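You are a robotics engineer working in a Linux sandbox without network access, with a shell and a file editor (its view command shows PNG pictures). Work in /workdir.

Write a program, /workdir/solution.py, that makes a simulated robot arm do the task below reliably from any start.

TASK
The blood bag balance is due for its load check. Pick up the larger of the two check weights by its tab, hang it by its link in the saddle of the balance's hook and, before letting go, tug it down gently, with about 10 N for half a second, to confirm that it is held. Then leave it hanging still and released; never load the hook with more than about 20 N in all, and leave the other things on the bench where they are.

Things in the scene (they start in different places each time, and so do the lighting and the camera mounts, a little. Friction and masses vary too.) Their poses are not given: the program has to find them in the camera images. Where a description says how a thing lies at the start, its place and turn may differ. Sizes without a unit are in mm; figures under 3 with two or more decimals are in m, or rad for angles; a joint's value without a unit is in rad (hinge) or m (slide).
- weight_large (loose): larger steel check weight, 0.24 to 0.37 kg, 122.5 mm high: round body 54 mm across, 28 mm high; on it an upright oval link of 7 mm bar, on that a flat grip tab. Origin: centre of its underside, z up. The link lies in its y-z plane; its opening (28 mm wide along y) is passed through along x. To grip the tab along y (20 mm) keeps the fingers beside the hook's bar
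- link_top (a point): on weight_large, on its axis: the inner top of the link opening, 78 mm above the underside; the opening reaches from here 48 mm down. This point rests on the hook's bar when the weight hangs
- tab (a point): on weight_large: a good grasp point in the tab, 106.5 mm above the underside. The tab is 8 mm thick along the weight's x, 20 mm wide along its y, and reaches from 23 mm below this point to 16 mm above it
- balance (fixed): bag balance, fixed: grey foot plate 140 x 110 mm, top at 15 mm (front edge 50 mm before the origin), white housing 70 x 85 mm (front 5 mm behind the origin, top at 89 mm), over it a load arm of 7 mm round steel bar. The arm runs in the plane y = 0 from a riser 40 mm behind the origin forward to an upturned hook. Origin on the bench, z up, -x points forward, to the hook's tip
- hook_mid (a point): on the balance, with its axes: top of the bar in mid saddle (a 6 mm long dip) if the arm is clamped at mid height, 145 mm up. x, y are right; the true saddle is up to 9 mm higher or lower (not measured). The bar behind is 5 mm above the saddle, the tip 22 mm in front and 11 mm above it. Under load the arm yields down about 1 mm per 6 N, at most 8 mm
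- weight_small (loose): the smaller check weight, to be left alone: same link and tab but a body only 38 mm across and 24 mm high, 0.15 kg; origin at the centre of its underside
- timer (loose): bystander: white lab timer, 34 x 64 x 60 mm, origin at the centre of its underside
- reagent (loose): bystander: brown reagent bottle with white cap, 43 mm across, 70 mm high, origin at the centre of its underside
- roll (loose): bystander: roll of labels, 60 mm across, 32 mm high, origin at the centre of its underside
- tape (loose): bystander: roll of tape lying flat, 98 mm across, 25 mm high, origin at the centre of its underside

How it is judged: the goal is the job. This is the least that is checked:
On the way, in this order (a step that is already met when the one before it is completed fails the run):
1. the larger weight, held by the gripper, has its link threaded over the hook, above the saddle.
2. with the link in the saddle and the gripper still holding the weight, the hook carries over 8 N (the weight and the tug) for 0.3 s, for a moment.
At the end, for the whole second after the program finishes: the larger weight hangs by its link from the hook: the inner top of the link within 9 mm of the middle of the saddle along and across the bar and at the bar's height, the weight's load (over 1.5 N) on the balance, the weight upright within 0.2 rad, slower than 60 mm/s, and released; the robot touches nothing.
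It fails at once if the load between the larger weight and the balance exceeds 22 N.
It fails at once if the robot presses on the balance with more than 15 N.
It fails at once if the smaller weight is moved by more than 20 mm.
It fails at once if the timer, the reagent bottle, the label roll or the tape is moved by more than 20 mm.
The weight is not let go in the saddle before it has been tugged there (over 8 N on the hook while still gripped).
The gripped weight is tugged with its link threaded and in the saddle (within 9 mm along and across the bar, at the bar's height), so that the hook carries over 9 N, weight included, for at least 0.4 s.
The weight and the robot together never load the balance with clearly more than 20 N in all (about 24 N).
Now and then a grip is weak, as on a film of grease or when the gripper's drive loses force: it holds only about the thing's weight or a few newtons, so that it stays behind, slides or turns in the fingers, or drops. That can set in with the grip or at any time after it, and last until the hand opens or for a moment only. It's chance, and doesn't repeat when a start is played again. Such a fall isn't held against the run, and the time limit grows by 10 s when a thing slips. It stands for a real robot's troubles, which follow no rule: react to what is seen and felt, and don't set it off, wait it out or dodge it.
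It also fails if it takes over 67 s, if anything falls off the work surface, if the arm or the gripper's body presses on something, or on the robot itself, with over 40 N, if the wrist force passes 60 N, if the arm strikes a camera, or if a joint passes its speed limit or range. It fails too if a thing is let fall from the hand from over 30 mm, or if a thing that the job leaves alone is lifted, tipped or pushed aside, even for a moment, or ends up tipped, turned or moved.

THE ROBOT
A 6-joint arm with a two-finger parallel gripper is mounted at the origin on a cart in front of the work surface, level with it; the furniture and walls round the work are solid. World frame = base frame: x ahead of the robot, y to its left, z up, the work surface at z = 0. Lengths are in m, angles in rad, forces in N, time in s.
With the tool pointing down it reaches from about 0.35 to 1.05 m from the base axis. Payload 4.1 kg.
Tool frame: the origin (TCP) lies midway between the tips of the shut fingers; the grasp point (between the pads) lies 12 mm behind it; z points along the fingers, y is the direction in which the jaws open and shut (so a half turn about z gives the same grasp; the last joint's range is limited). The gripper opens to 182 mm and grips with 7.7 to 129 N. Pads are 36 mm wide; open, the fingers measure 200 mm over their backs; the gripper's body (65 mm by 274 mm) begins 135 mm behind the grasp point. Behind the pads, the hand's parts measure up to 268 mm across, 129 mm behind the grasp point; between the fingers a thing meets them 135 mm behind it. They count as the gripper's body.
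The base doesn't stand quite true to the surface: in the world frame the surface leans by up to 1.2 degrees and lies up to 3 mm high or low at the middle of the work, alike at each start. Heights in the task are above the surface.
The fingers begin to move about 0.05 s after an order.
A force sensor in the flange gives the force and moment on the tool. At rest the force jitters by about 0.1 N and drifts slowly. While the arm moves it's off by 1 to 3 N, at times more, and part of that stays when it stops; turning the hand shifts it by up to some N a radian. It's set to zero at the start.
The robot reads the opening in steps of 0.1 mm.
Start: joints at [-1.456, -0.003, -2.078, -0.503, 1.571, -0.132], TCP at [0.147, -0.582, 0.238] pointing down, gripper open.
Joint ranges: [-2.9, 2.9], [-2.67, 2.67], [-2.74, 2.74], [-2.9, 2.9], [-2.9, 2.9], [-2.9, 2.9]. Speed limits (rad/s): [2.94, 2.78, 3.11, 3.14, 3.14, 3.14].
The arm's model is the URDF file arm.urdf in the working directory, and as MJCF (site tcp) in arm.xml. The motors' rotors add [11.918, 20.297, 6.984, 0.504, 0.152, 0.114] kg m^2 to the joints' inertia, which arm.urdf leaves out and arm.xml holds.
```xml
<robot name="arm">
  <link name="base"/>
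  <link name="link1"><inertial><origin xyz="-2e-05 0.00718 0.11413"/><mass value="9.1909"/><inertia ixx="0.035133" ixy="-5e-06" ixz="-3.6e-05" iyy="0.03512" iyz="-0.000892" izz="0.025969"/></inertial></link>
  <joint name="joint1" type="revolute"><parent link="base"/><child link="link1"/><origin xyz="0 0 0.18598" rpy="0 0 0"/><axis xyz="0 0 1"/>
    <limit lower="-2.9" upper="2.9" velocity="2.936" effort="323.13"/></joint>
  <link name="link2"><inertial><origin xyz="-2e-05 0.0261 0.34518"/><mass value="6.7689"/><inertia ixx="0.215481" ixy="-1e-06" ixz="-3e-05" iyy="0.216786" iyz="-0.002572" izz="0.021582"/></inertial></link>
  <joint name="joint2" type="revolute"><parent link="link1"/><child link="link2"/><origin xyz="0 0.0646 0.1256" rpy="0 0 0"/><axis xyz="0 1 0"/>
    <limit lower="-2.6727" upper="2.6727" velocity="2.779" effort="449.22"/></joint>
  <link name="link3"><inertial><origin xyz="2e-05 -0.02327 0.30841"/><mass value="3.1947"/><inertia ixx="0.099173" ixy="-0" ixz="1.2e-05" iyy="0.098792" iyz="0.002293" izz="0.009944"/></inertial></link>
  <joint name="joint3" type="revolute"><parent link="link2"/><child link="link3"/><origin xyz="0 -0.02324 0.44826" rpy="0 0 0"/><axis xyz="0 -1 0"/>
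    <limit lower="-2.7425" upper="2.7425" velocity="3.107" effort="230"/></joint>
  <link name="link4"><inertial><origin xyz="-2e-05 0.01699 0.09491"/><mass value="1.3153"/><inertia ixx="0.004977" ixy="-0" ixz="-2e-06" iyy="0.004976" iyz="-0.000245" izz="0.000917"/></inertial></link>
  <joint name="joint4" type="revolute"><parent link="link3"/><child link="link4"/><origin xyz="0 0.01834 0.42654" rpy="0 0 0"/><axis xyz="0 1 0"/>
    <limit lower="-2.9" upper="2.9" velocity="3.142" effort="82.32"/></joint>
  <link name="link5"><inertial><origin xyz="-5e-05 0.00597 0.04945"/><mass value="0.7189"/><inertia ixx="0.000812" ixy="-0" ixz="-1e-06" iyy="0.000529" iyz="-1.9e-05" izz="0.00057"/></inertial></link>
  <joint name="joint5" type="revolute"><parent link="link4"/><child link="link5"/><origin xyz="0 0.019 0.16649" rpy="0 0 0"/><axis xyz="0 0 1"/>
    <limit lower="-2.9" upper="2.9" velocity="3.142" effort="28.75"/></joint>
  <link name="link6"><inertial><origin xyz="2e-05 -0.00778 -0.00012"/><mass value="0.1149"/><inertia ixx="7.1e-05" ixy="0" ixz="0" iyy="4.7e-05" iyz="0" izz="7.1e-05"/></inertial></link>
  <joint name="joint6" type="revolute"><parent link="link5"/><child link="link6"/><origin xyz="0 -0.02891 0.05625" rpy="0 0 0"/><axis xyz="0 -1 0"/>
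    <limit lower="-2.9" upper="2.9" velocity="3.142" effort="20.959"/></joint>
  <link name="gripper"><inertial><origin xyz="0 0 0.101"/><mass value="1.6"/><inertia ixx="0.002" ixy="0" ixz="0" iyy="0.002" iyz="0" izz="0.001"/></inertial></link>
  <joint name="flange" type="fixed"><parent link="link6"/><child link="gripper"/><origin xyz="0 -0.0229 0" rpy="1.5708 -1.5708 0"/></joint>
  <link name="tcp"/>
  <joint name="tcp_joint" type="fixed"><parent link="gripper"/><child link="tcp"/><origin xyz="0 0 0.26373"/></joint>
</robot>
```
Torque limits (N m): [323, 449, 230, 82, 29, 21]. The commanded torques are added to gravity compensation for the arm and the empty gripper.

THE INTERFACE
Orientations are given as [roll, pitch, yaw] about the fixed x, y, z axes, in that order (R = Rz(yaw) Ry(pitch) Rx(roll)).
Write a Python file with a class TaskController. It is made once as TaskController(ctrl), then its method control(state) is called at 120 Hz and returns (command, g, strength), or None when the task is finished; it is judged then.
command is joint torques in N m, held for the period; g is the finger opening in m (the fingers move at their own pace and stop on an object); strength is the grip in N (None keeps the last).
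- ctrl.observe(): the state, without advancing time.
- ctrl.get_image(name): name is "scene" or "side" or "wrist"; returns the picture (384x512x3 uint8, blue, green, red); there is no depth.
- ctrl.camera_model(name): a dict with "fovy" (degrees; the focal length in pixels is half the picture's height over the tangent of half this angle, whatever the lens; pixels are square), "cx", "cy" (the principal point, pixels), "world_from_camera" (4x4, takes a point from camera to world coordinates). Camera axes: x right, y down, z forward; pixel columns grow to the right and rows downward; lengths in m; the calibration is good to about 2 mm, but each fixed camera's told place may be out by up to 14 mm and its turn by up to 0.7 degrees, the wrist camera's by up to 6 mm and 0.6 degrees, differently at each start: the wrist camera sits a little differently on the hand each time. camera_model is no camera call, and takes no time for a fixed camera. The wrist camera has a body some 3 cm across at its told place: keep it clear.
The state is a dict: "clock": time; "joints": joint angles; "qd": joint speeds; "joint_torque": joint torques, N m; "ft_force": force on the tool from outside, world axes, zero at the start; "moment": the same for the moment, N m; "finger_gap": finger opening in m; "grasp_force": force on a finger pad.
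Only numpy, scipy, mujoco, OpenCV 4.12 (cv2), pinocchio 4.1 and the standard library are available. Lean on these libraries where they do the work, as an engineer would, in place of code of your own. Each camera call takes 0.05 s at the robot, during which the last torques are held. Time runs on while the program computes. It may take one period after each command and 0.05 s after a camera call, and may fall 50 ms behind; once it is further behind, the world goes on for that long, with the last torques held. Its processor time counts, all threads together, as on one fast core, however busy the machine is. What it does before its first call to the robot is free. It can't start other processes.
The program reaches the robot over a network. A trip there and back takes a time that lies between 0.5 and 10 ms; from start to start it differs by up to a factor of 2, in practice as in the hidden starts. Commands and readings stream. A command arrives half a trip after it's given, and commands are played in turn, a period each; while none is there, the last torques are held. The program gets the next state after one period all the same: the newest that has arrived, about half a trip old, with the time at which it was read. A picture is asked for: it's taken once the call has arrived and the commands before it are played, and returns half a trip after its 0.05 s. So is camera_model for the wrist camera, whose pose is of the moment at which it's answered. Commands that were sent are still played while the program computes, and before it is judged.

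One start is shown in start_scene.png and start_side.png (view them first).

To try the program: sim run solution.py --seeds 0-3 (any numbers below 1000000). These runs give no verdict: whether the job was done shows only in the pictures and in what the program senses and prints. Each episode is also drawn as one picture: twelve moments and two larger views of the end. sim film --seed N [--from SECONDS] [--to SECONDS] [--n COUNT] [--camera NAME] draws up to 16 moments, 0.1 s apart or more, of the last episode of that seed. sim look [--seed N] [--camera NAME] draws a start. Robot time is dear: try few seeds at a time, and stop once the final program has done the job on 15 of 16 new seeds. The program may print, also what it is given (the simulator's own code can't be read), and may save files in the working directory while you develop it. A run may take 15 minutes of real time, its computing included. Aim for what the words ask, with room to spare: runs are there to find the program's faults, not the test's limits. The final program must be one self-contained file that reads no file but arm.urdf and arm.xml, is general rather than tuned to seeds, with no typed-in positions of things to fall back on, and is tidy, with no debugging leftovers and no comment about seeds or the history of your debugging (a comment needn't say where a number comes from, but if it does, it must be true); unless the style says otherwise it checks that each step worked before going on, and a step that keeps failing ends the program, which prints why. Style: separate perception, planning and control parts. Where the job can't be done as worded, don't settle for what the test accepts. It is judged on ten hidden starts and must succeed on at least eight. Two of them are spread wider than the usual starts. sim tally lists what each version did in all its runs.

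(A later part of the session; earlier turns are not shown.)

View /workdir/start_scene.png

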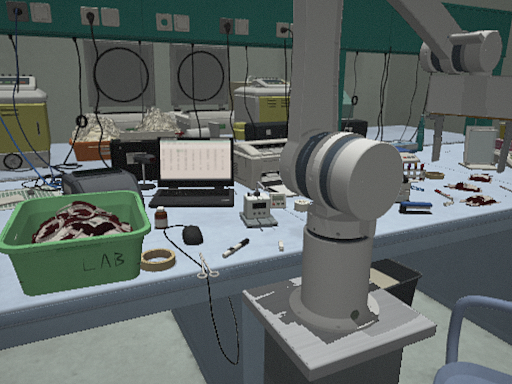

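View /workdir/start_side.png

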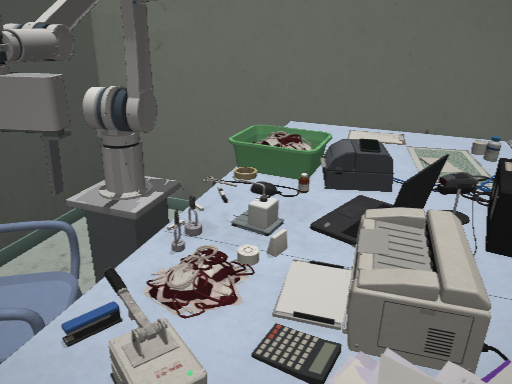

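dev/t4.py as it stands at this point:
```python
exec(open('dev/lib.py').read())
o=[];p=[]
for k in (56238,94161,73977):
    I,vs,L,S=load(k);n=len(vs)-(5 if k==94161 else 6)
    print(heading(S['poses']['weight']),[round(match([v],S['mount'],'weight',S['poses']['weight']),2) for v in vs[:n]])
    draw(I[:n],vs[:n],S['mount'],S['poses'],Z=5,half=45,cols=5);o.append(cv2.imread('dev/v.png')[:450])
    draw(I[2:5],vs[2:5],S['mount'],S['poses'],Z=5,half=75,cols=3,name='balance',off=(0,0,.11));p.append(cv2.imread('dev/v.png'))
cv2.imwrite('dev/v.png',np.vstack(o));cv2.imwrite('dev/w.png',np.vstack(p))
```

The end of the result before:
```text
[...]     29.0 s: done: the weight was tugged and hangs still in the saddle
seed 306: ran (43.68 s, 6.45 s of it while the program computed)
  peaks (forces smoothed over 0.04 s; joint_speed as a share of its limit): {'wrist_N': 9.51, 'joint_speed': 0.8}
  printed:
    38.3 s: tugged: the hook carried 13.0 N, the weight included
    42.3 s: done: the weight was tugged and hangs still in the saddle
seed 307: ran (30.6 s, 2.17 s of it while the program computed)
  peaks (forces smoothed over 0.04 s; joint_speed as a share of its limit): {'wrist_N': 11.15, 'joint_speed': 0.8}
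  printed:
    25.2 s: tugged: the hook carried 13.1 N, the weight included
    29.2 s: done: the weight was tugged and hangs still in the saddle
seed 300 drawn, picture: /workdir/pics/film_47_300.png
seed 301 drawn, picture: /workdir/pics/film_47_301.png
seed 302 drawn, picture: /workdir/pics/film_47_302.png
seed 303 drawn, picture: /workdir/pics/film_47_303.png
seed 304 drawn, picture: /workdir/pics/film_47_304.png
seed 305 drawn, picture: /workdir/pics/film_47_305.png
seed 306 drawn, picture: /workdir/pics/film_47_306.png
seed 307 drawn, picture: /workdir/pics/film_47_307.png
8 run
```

```bash
cd /workdir && sim run dev/dbg.py --seeds 306 | sed 's/np.float64//g; s/array//g'; python - <<'E'
import cv2,numpy as np
im=[cv2.imread(f'pics/film_47_{s}.png')[675:] for s in range(300,308)]
cv2.imwrite('dev/v.png',np.vstack([np.hstack(im[i:i+2]) for i in (0,2,4,6)]))
E
```

View /workdir/dev/v.png

```text
seed 306: ran (42.7 s, 5.55 s of it while the program computed)
  peaks (forces smoothed over 0.04 s; joint_speed as a share of its limit): {'wrist_N': 9.34, 'joint_speed': 0.8}
  printed:
       [11.6] refine 
       [24.8] refine 
       [24.8] refine {'balance': (([ 0.548, -0.083,  0.259]), 0.8), 'weight': (([ 0.455, -0.234,  0.423]), 0.68), 'small': (([ 0.509, -0.31 ,  0.054]), 0.65), 'arm': (([ 0.548, -0.083,  0.259]), 0.71)}
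       detour {'low': True} [ 0.453 -0.17   0.159]
       [30.6] weight_in_hand ((([0.5, 0.4, 5. ]), ([0.  , 0.  , 0.04])), 0.74, (0.0194), (60.0))
       [32.0] weight_in_hand ((([-0.1,  0.3,  1.2]), ([ 0.  ,  0.  , -0.02])), 0.68, (0.0194), (60.0))
       [34.7] weight_in_hand ((([-0.1,  0.1,  1.6]), ([ 0.  ,  0.  , -0.01])), 0.52, (0.0194), (60.0))
    37.3 s: tugged: the hook carried 13.6 N, the weight included
       tug: touch 6.0 deepest -4.9 peak 13.7 N, >9N 0.69 s, side [ 0.245 -0.501] [-0.053  0.059] min grip 60.0
       [40.7] weight_on_hook ((([-0.4,  0.1, -0.4]), ([0., 0., 0.])), 0.52)
    41.4 s: done: the weight was tugged and hangs still in the saddle
    file 74425 bench [0.009 0.01  1.   ] -2.5450369254918965 mount [  70.71     6.681 -244.276] lift 1.8990304460608318
seed 306 drawn, picture: /workdir/pics/film_48_306.png
1 run
```

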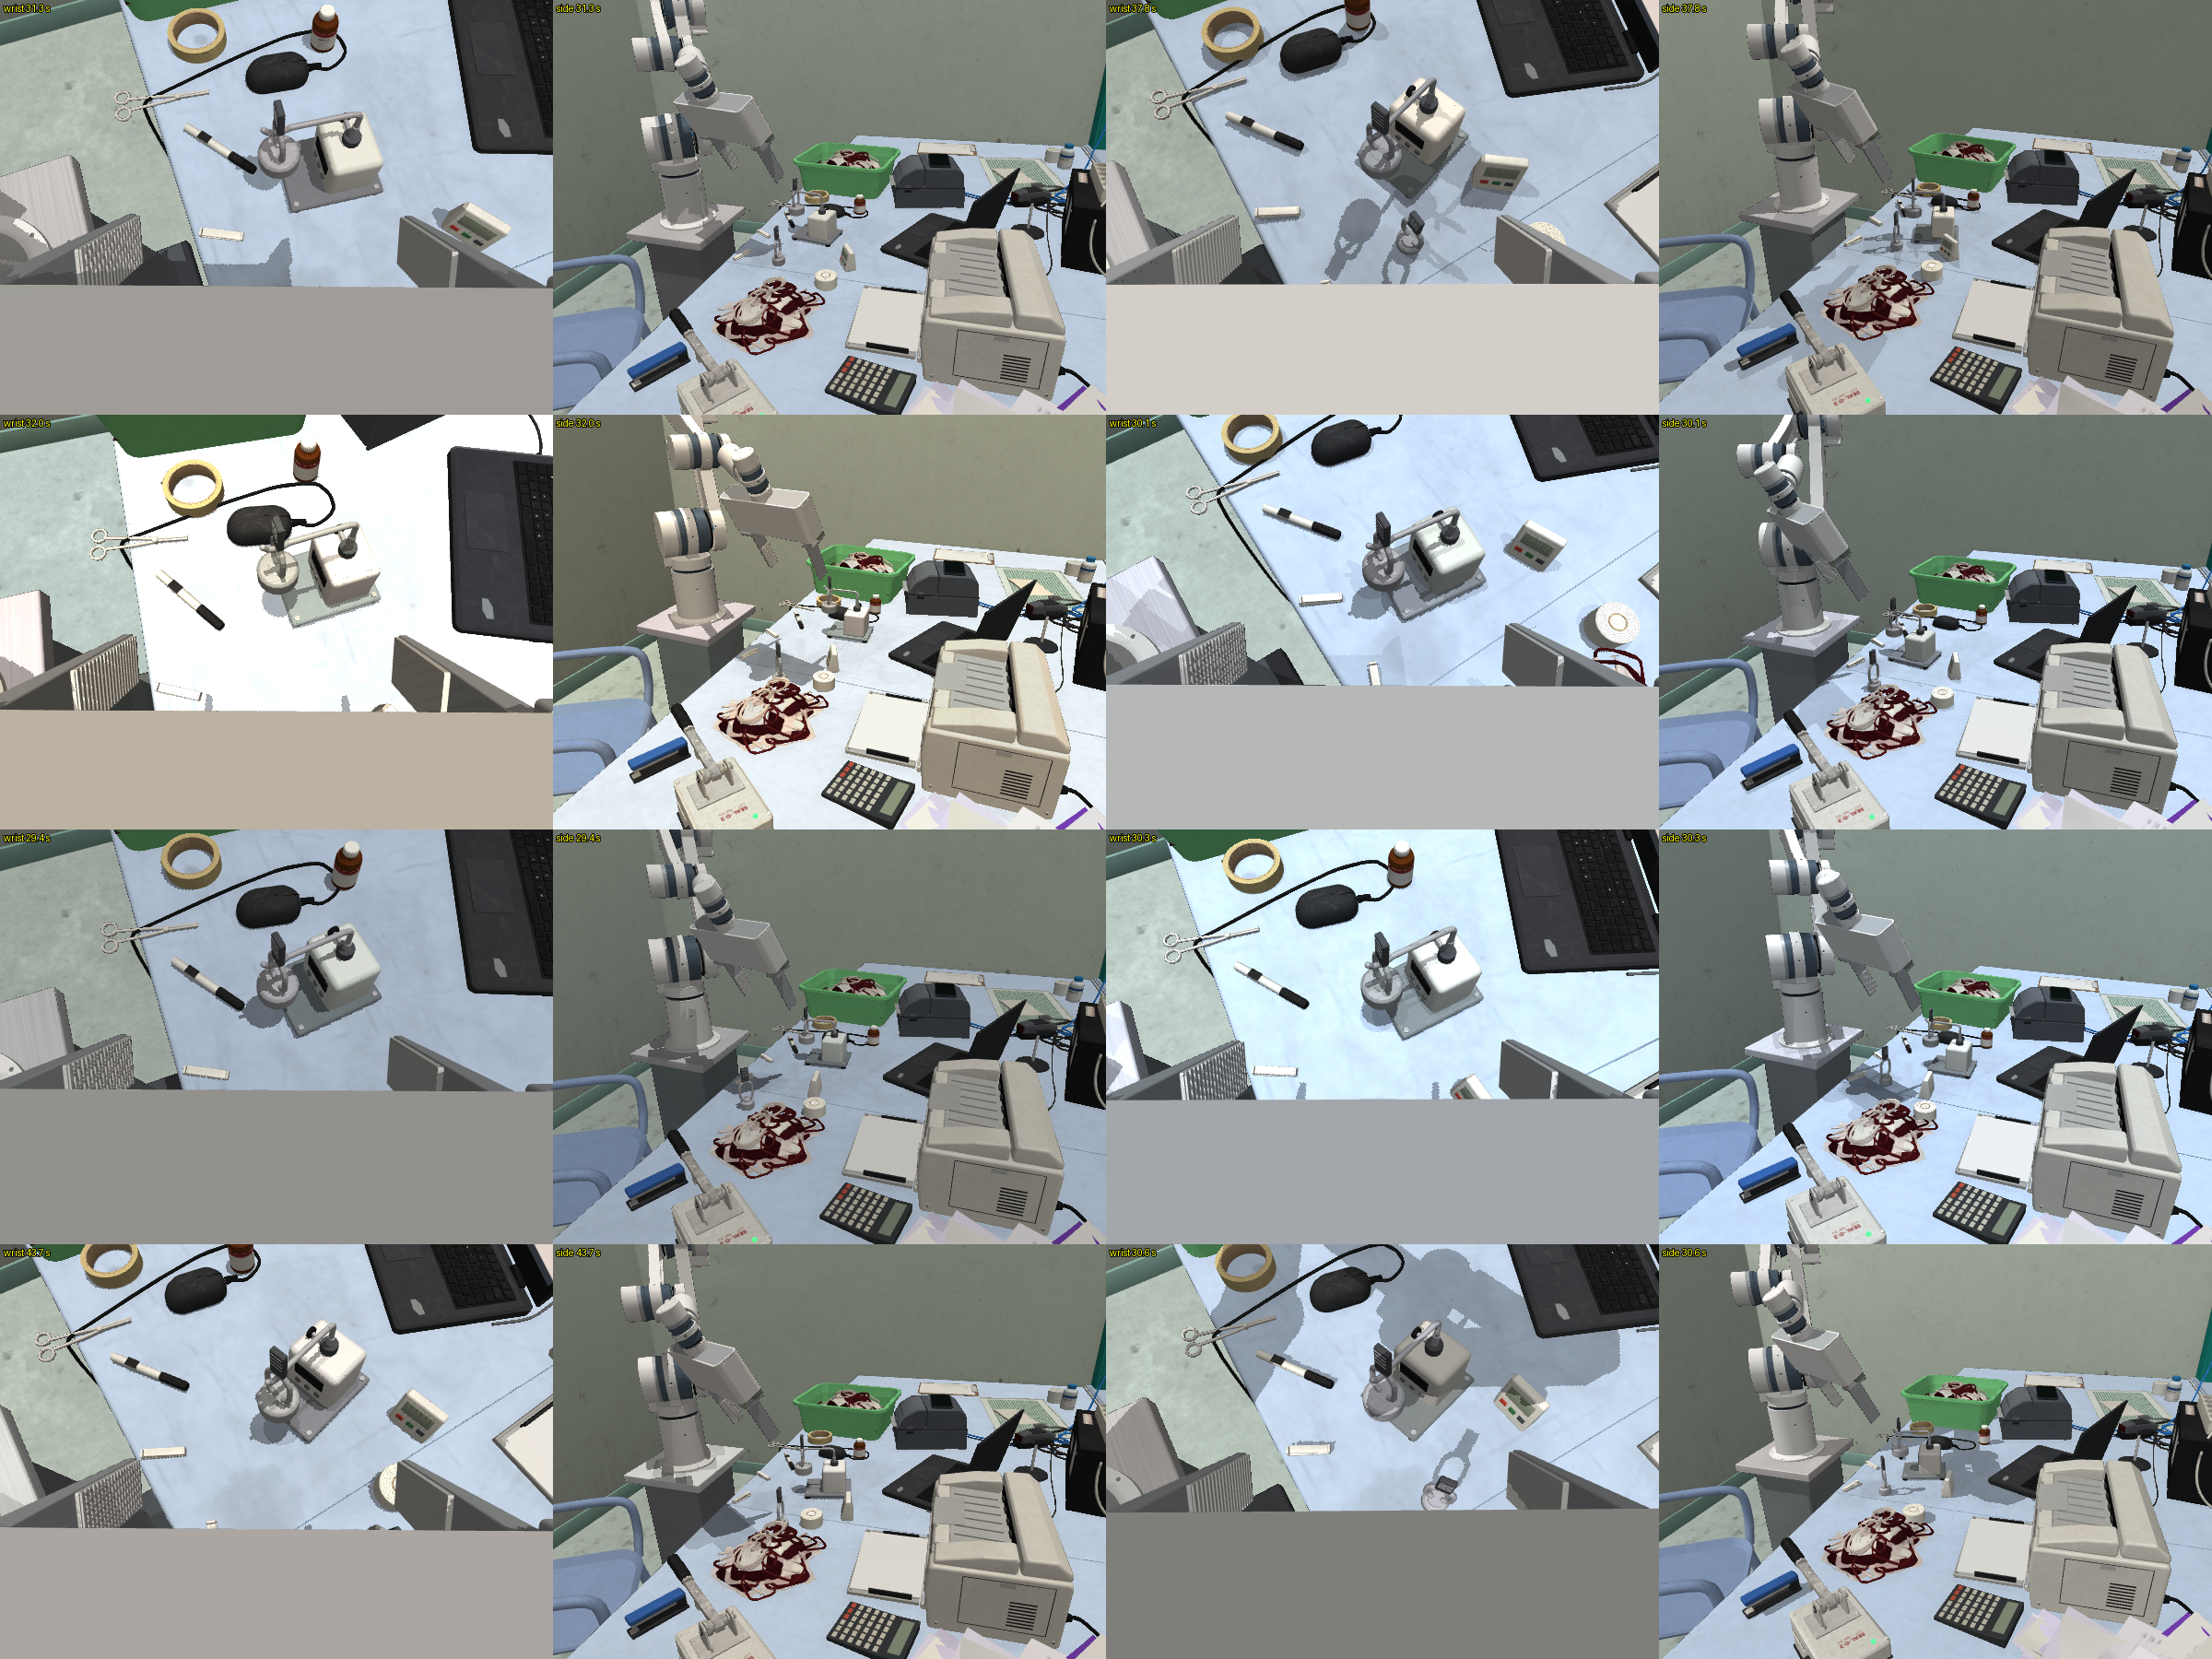

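```bash
cd /workdir && cat > dev/t13.py <<'E'
exec(open('dev/lib.py').read())
M0=np.array([[-0.0006,-0.9817,-0.1902,0.0689],[1.,-0.0007,0.0007,0.0072],[-0.0009,-0.1901,0.9817,-0.2439],[0,0,0,1]])
I,vs,L,S=load(74425);sc=Scene(M0);sc.find(vs[:2],['balance','weight']);print('overview pick',sc.poses['weight'][:2,3],match(vs[:2],M0,'weight',sc.poses['weight'],3))
sc.refine(vs[:7],(14,6));print(sc.find(vs[:7],['weight','small']),{n:p[:2,3] for n,p in sc.poses.items()})
E
python dev/t13.py; sim run solution.py --seeds 308-315; sim tally | tail -4; python - <<'E'
import cv2,numpy as np,glob
im=[cv2.imread(glob.glob(f'pics/film_*_{s}.png')[0])[675:] for s in range(308,316)]
cv2.imwrite('dev/v.png',np.vstack([np.hstack(im[i:i+2]) for i in (0,2,4,6)]))
E
```

View /workdir/dev/v.png

```text
overview pick [ 0.455 -0.24 ] 0.6471653705772857
[] {'balance': array([ 0.5479, -0.083 ]), 'arm': array([ 0.5479, -0.0829]), 'weight': array([ 0.455 , -0.2325]), 'small': array([ 0.51 , -0.305])}
seed 308: ran (30.95 s, 3.25 s of it while the program computed)
  peaks (forces smoothed over 0.04 s; joint_speed as a share of its limit): {'wrist_N': 10.95, 'joint_speed': 0.8}
  printed:
    25.2 s: tugged: the hook carried 13.2 N, the weight included
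    29.6 s: done: the weight was tugged and hangs still in the saddle
seed 309: ran (37.78 s, 2.87 s of it while the program computed)
  peaks (forces smoothed over 0.04 s; joint_speed as a share of its limit): {'wrist_N': 10.66, 'joint_speed': 0.8}
  printed:
    15.9 s: attempt 1 failed: the grip has become weak
    32.0 s: tugged: the hook carried 13.1 N, the weight included
    36.5 s: done: the weight was tugged and hangs still in the saddle
seed 310: ran (39.84 s, 2.53 s of it while the program computed)
  peaks (forces smoothed over 0.04 s; joint_speed as a share of its limit): {'wrist_N': 10.38, 'joint_speed': 0.79}
  printed:
    18.4 s: attempt 1 failed: the grip has become weak
    34.3 s: tugged: the hook carried 12.9 N, the weight included
    38.5 s: done: the weight was tugged and hangs still in the saddle
seed 311: ran (37.14 s, 2.85 s of it while the program computed)
  peaks (forces smoothed over 0.04 s; joint_speed as a share of its limit): {'wrist_N': 9.07, 'joint_speed': 0.8}
  printed:
    16.2 s: attempt 1 failed: the weight slipped out of the fingers
    31.5 s: tugged: the hook carried 12.7 N, the weight included
    35.8 s: done: the weight was tugged and hangs still in the saddle
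seed 312: ran (31.19 s, 2.75 s of it while the program computed)
  peaks (forces smoothed over 0.04 s; joint_speed as a share of its limit): {'wrist_N': 9.98, 'joint_speed': 0.8}
  printed:
    25.0 s: tugged: the hook carried 13.2 N, the weight included
    29.9 s: done: the weight was tugged and hangs still in the saddle
seed 313: ran (40.71 s, 3.53 s of it while the program computed)
  peaks (forces smoothed over 0.04 s; joint_speed as a share of its limit): {'wrist_N': 10.3, 'joint_speed': 0.8}
  printed:
    16.8 s: attempt 1 failed: the grip has become weak
    34.9 s: tugged: the hook carried 13.1 N, the weight included
    39.4 s: done: the weight was tugged and hangs still in the saddle
seed 314: ran (28.67 s, 3.24 s of it while the program computed)
  peaks (forces smoothed over 0.04 s; joint_speed as a share of its limit): {'wrist_N': 9.67, 'joint_speed': 0.8}
  printed:
    23.0 s: tugged: the hook carried 13.0 N, the weight included
    27.4 s: done: the weight was tugged and hangs still in the saddle
seed 315: ran (31.11 s, 2.62 s of it while the program computed)
  peaks (forces smoothed over 0.04 s; joint_speed as a share of its limit): {'wrist_N': 10.56, 'joint_speed': 0.8}
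  printed:
    25.4 s: tugged: the hook carried 13.5 N, the weight included
    29.8 s: done: the weight was tugged and hangs still in the saddle
seed 308 drawn, picture: /workdir/pics/film_56_308.png
seed 309 drawn, picture: /workdir/pics/film_56_309.png
seed 310 drawn, picture: /workdir/pics/film_56_310.png
seed 311 drawn, picture: /workdir/pics/film_56_311.png
seed 312 drawn, picture: /workdir/pics/film_56_312.png
seed 313 drawn, picture: /workdir/pics/film_56_313.png
seed 314 drawn, picture: /workdir/pics/film_56_314.png
seed 315 drawn, picture: /workdir/pics/film_56_315.png
8 run
version 20, dev/fault_14.py: 1 runs, on seeds 14; peak wrist force 12 N, highest fall 10 mm, largest shift of a thing to be left alone 0 mm
version 21, dev/fault_16.py: 1 runs, on seeds 16; peak wrist force 11 N, highest fall 0 mm, largest shift of a thing to be left alone 0 mm
version 22, solution.py as it stands: 16 runs, on seeds 300-315; peak wrist force 11 N, highest fall 0 mm, largest shift of a thing to be left alone 0 mm
version 23, dev/dbg.py: 1 runs, on seeds 306; peak wrist force 9 N, highest fall 0 mm, largest shift of a thing to be left alone 0 mm
```

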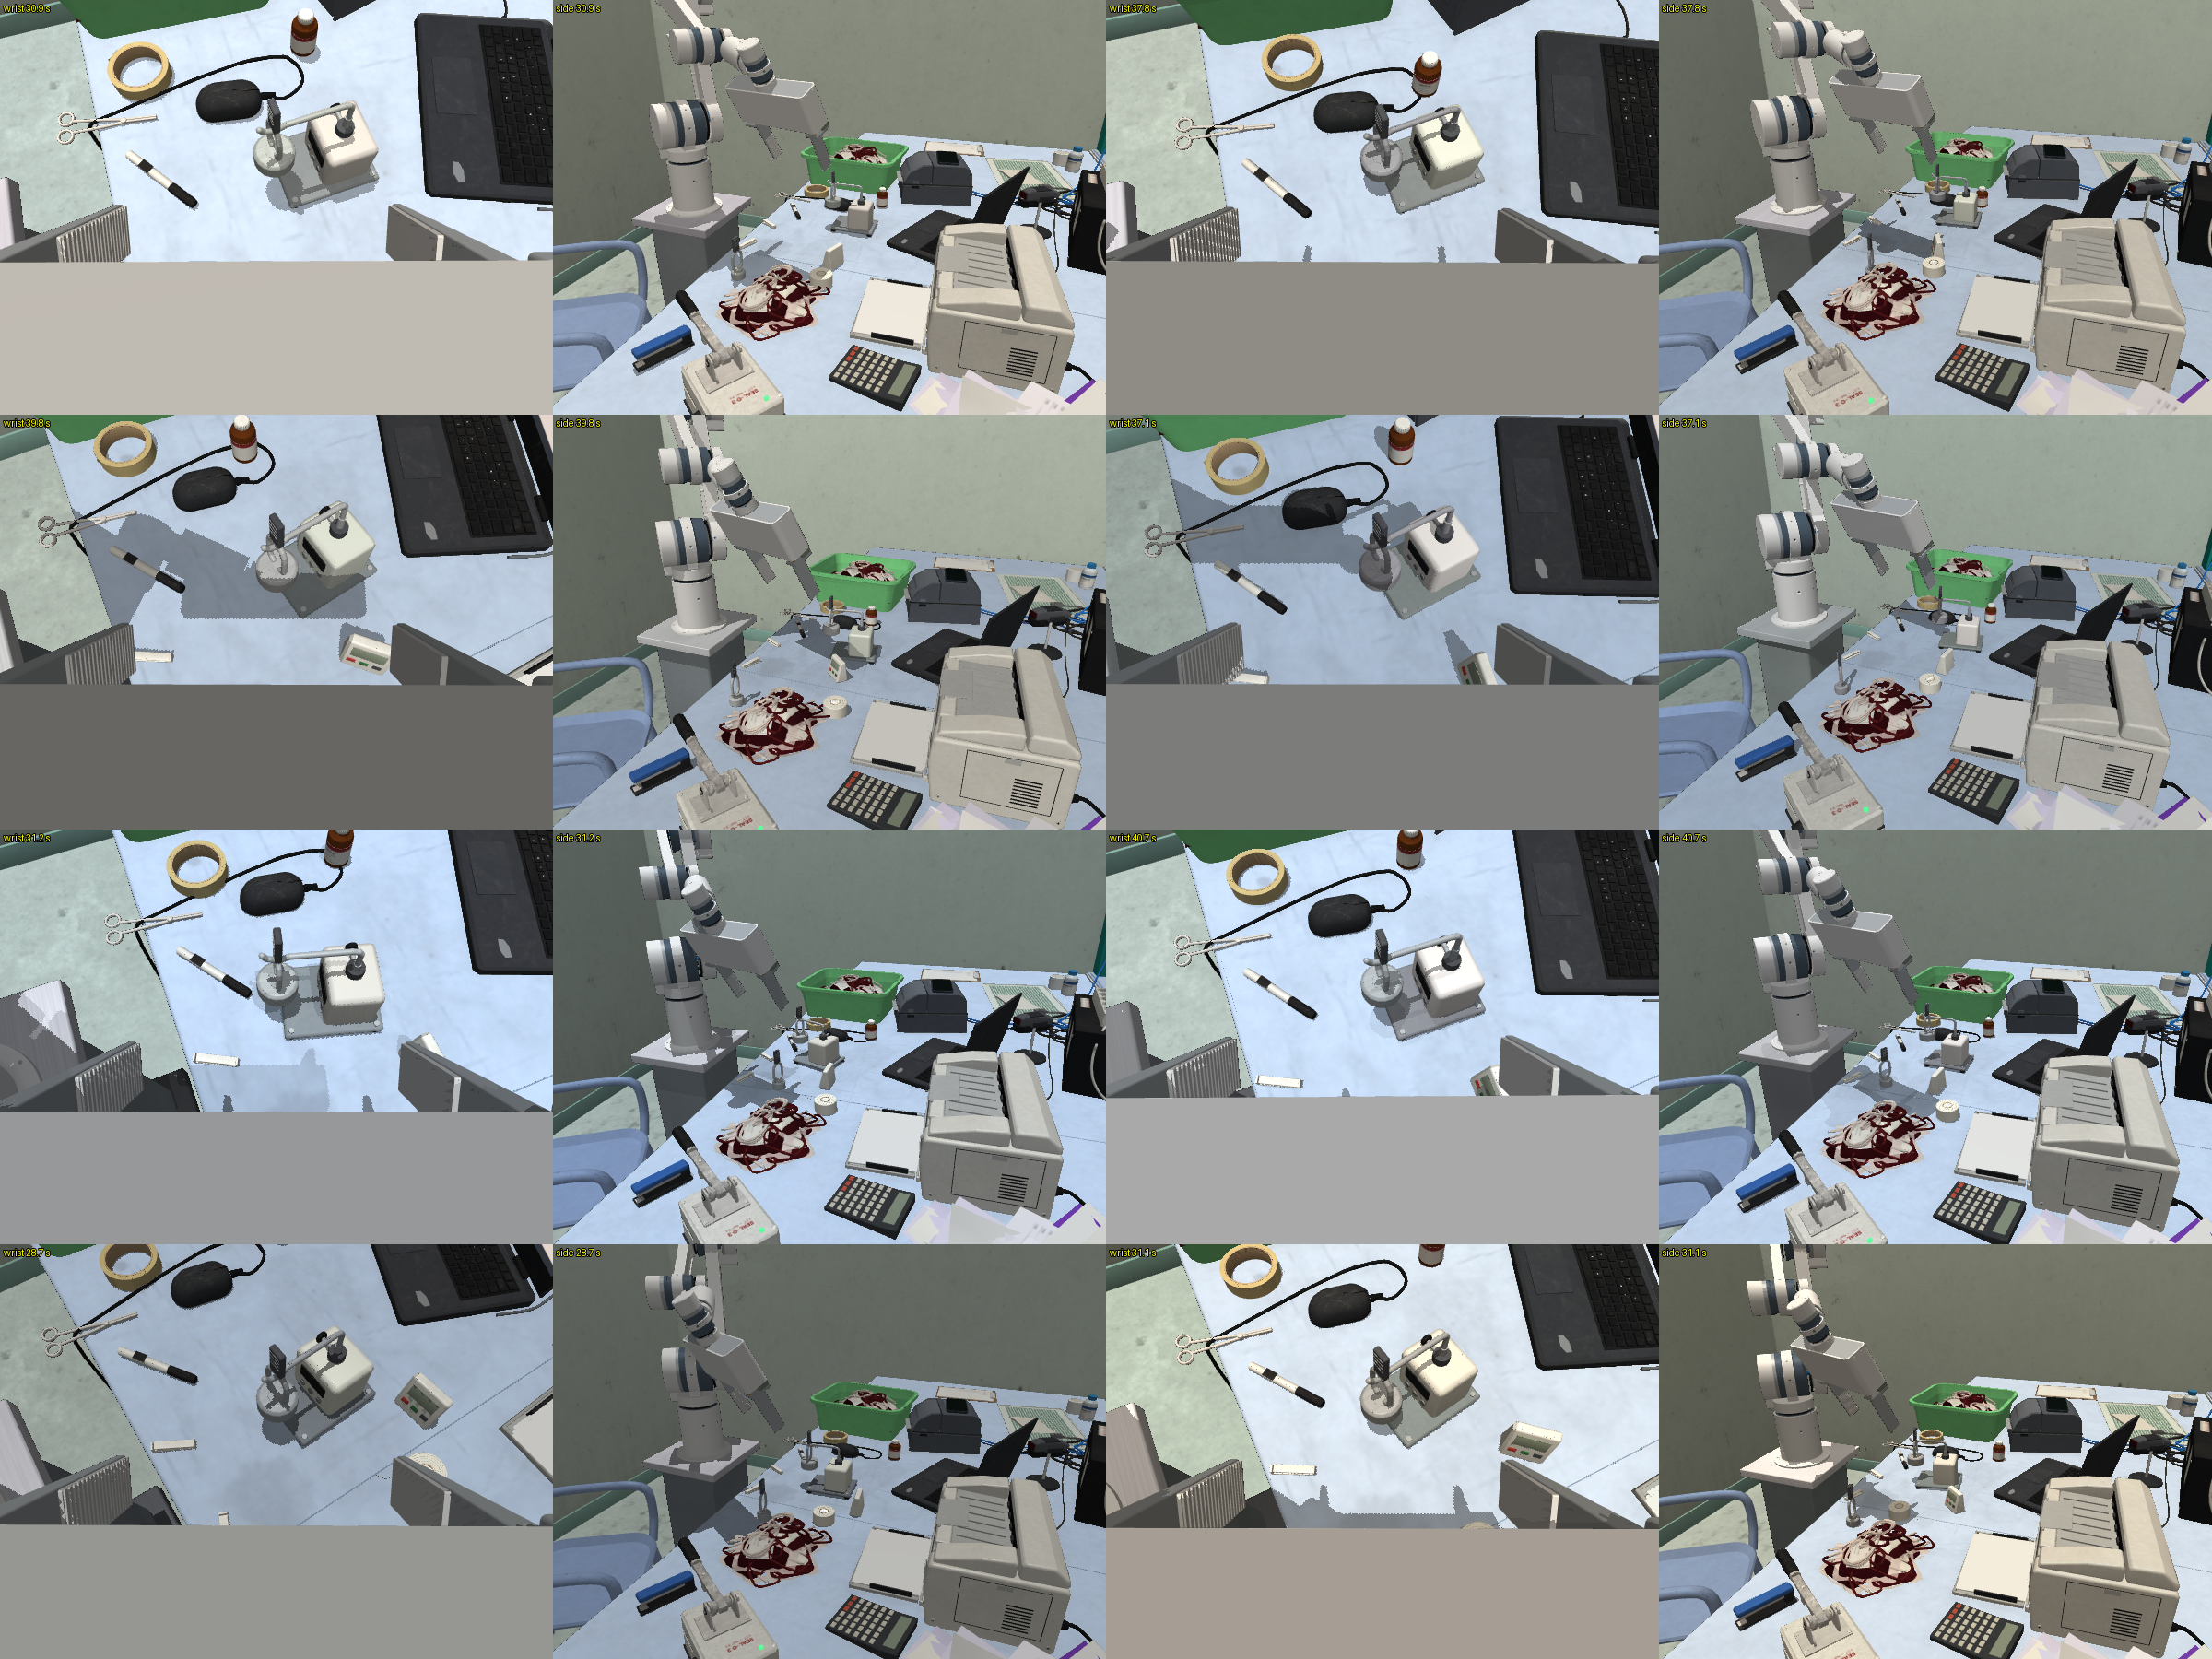

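```bash
cd /workdir && cat > dev/t13.py <<'E'
exec(open('dev/lib.py').read())
V,L,S=pickle.load(open('dev/r_74425.pkl','rb'))
M=np.linalg.solve(Arm().pose(np.array([-1.4555,-0.003,-2.0783,-0.5032,1.5708,-0.1315])),V[0]['cm']['world_from_camera'])
vs=[View(v['im'],v['cm'],v['T'],v['gap'],M,.005) for v in V[:7]]
sc=Scene(M);sc.find(vs[:2],['balance','weight']);print('overview pick',sc.poses['weight'][:2,3],match(vs[:2],M,'weight',sc.poses['weight'],3))
v=vs[6];print('close view was aimed at',(v.hand@M)[:2,3])
sc.refine(vs,(14,6));print(sc.find(vs,['weight','small']),{n:p[:2,3] for n,p in sc.poses.items()})
E
python dev/t13.py; grep -nE 'seed|pickle|imwrite|open\(|dev/|TODO|print\(' solution.py; sim tally solution.py | tail -3
```

```text
overview pick [0.6    0.1825] 0.45396366589080606
close view was aimed at [0.5999 0.1825]
[] {'balance': array([ 0.5478, -0.0828]), 'arm': array([ 0.5478, -0.0828]), 'weight': array([ 0.455 , -0.2325]), 'small': array([ 0.51 , -0.305])}
893:        print(f"{self.robot.clock:.1f} s: {text}")
version 21, dev/fault_16.py: 1 runs, on seeds 16; peak wrist force 11 N, highest fall 0 mm, largest shift of a thing to be left alone 0 mm
version 22, solution.py as it stands: 16 runs, on seeds 300-315; peak wrist force 11 N, highest fall 0 mm, largest shift of a thing to be left alone 0 mm
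version 23, dev/dbg.py: 1 runs, on seeds 306; peak wrist force 9 N, highest fall 0 mm, largest shift of a thing to be left alone 0 mm
```

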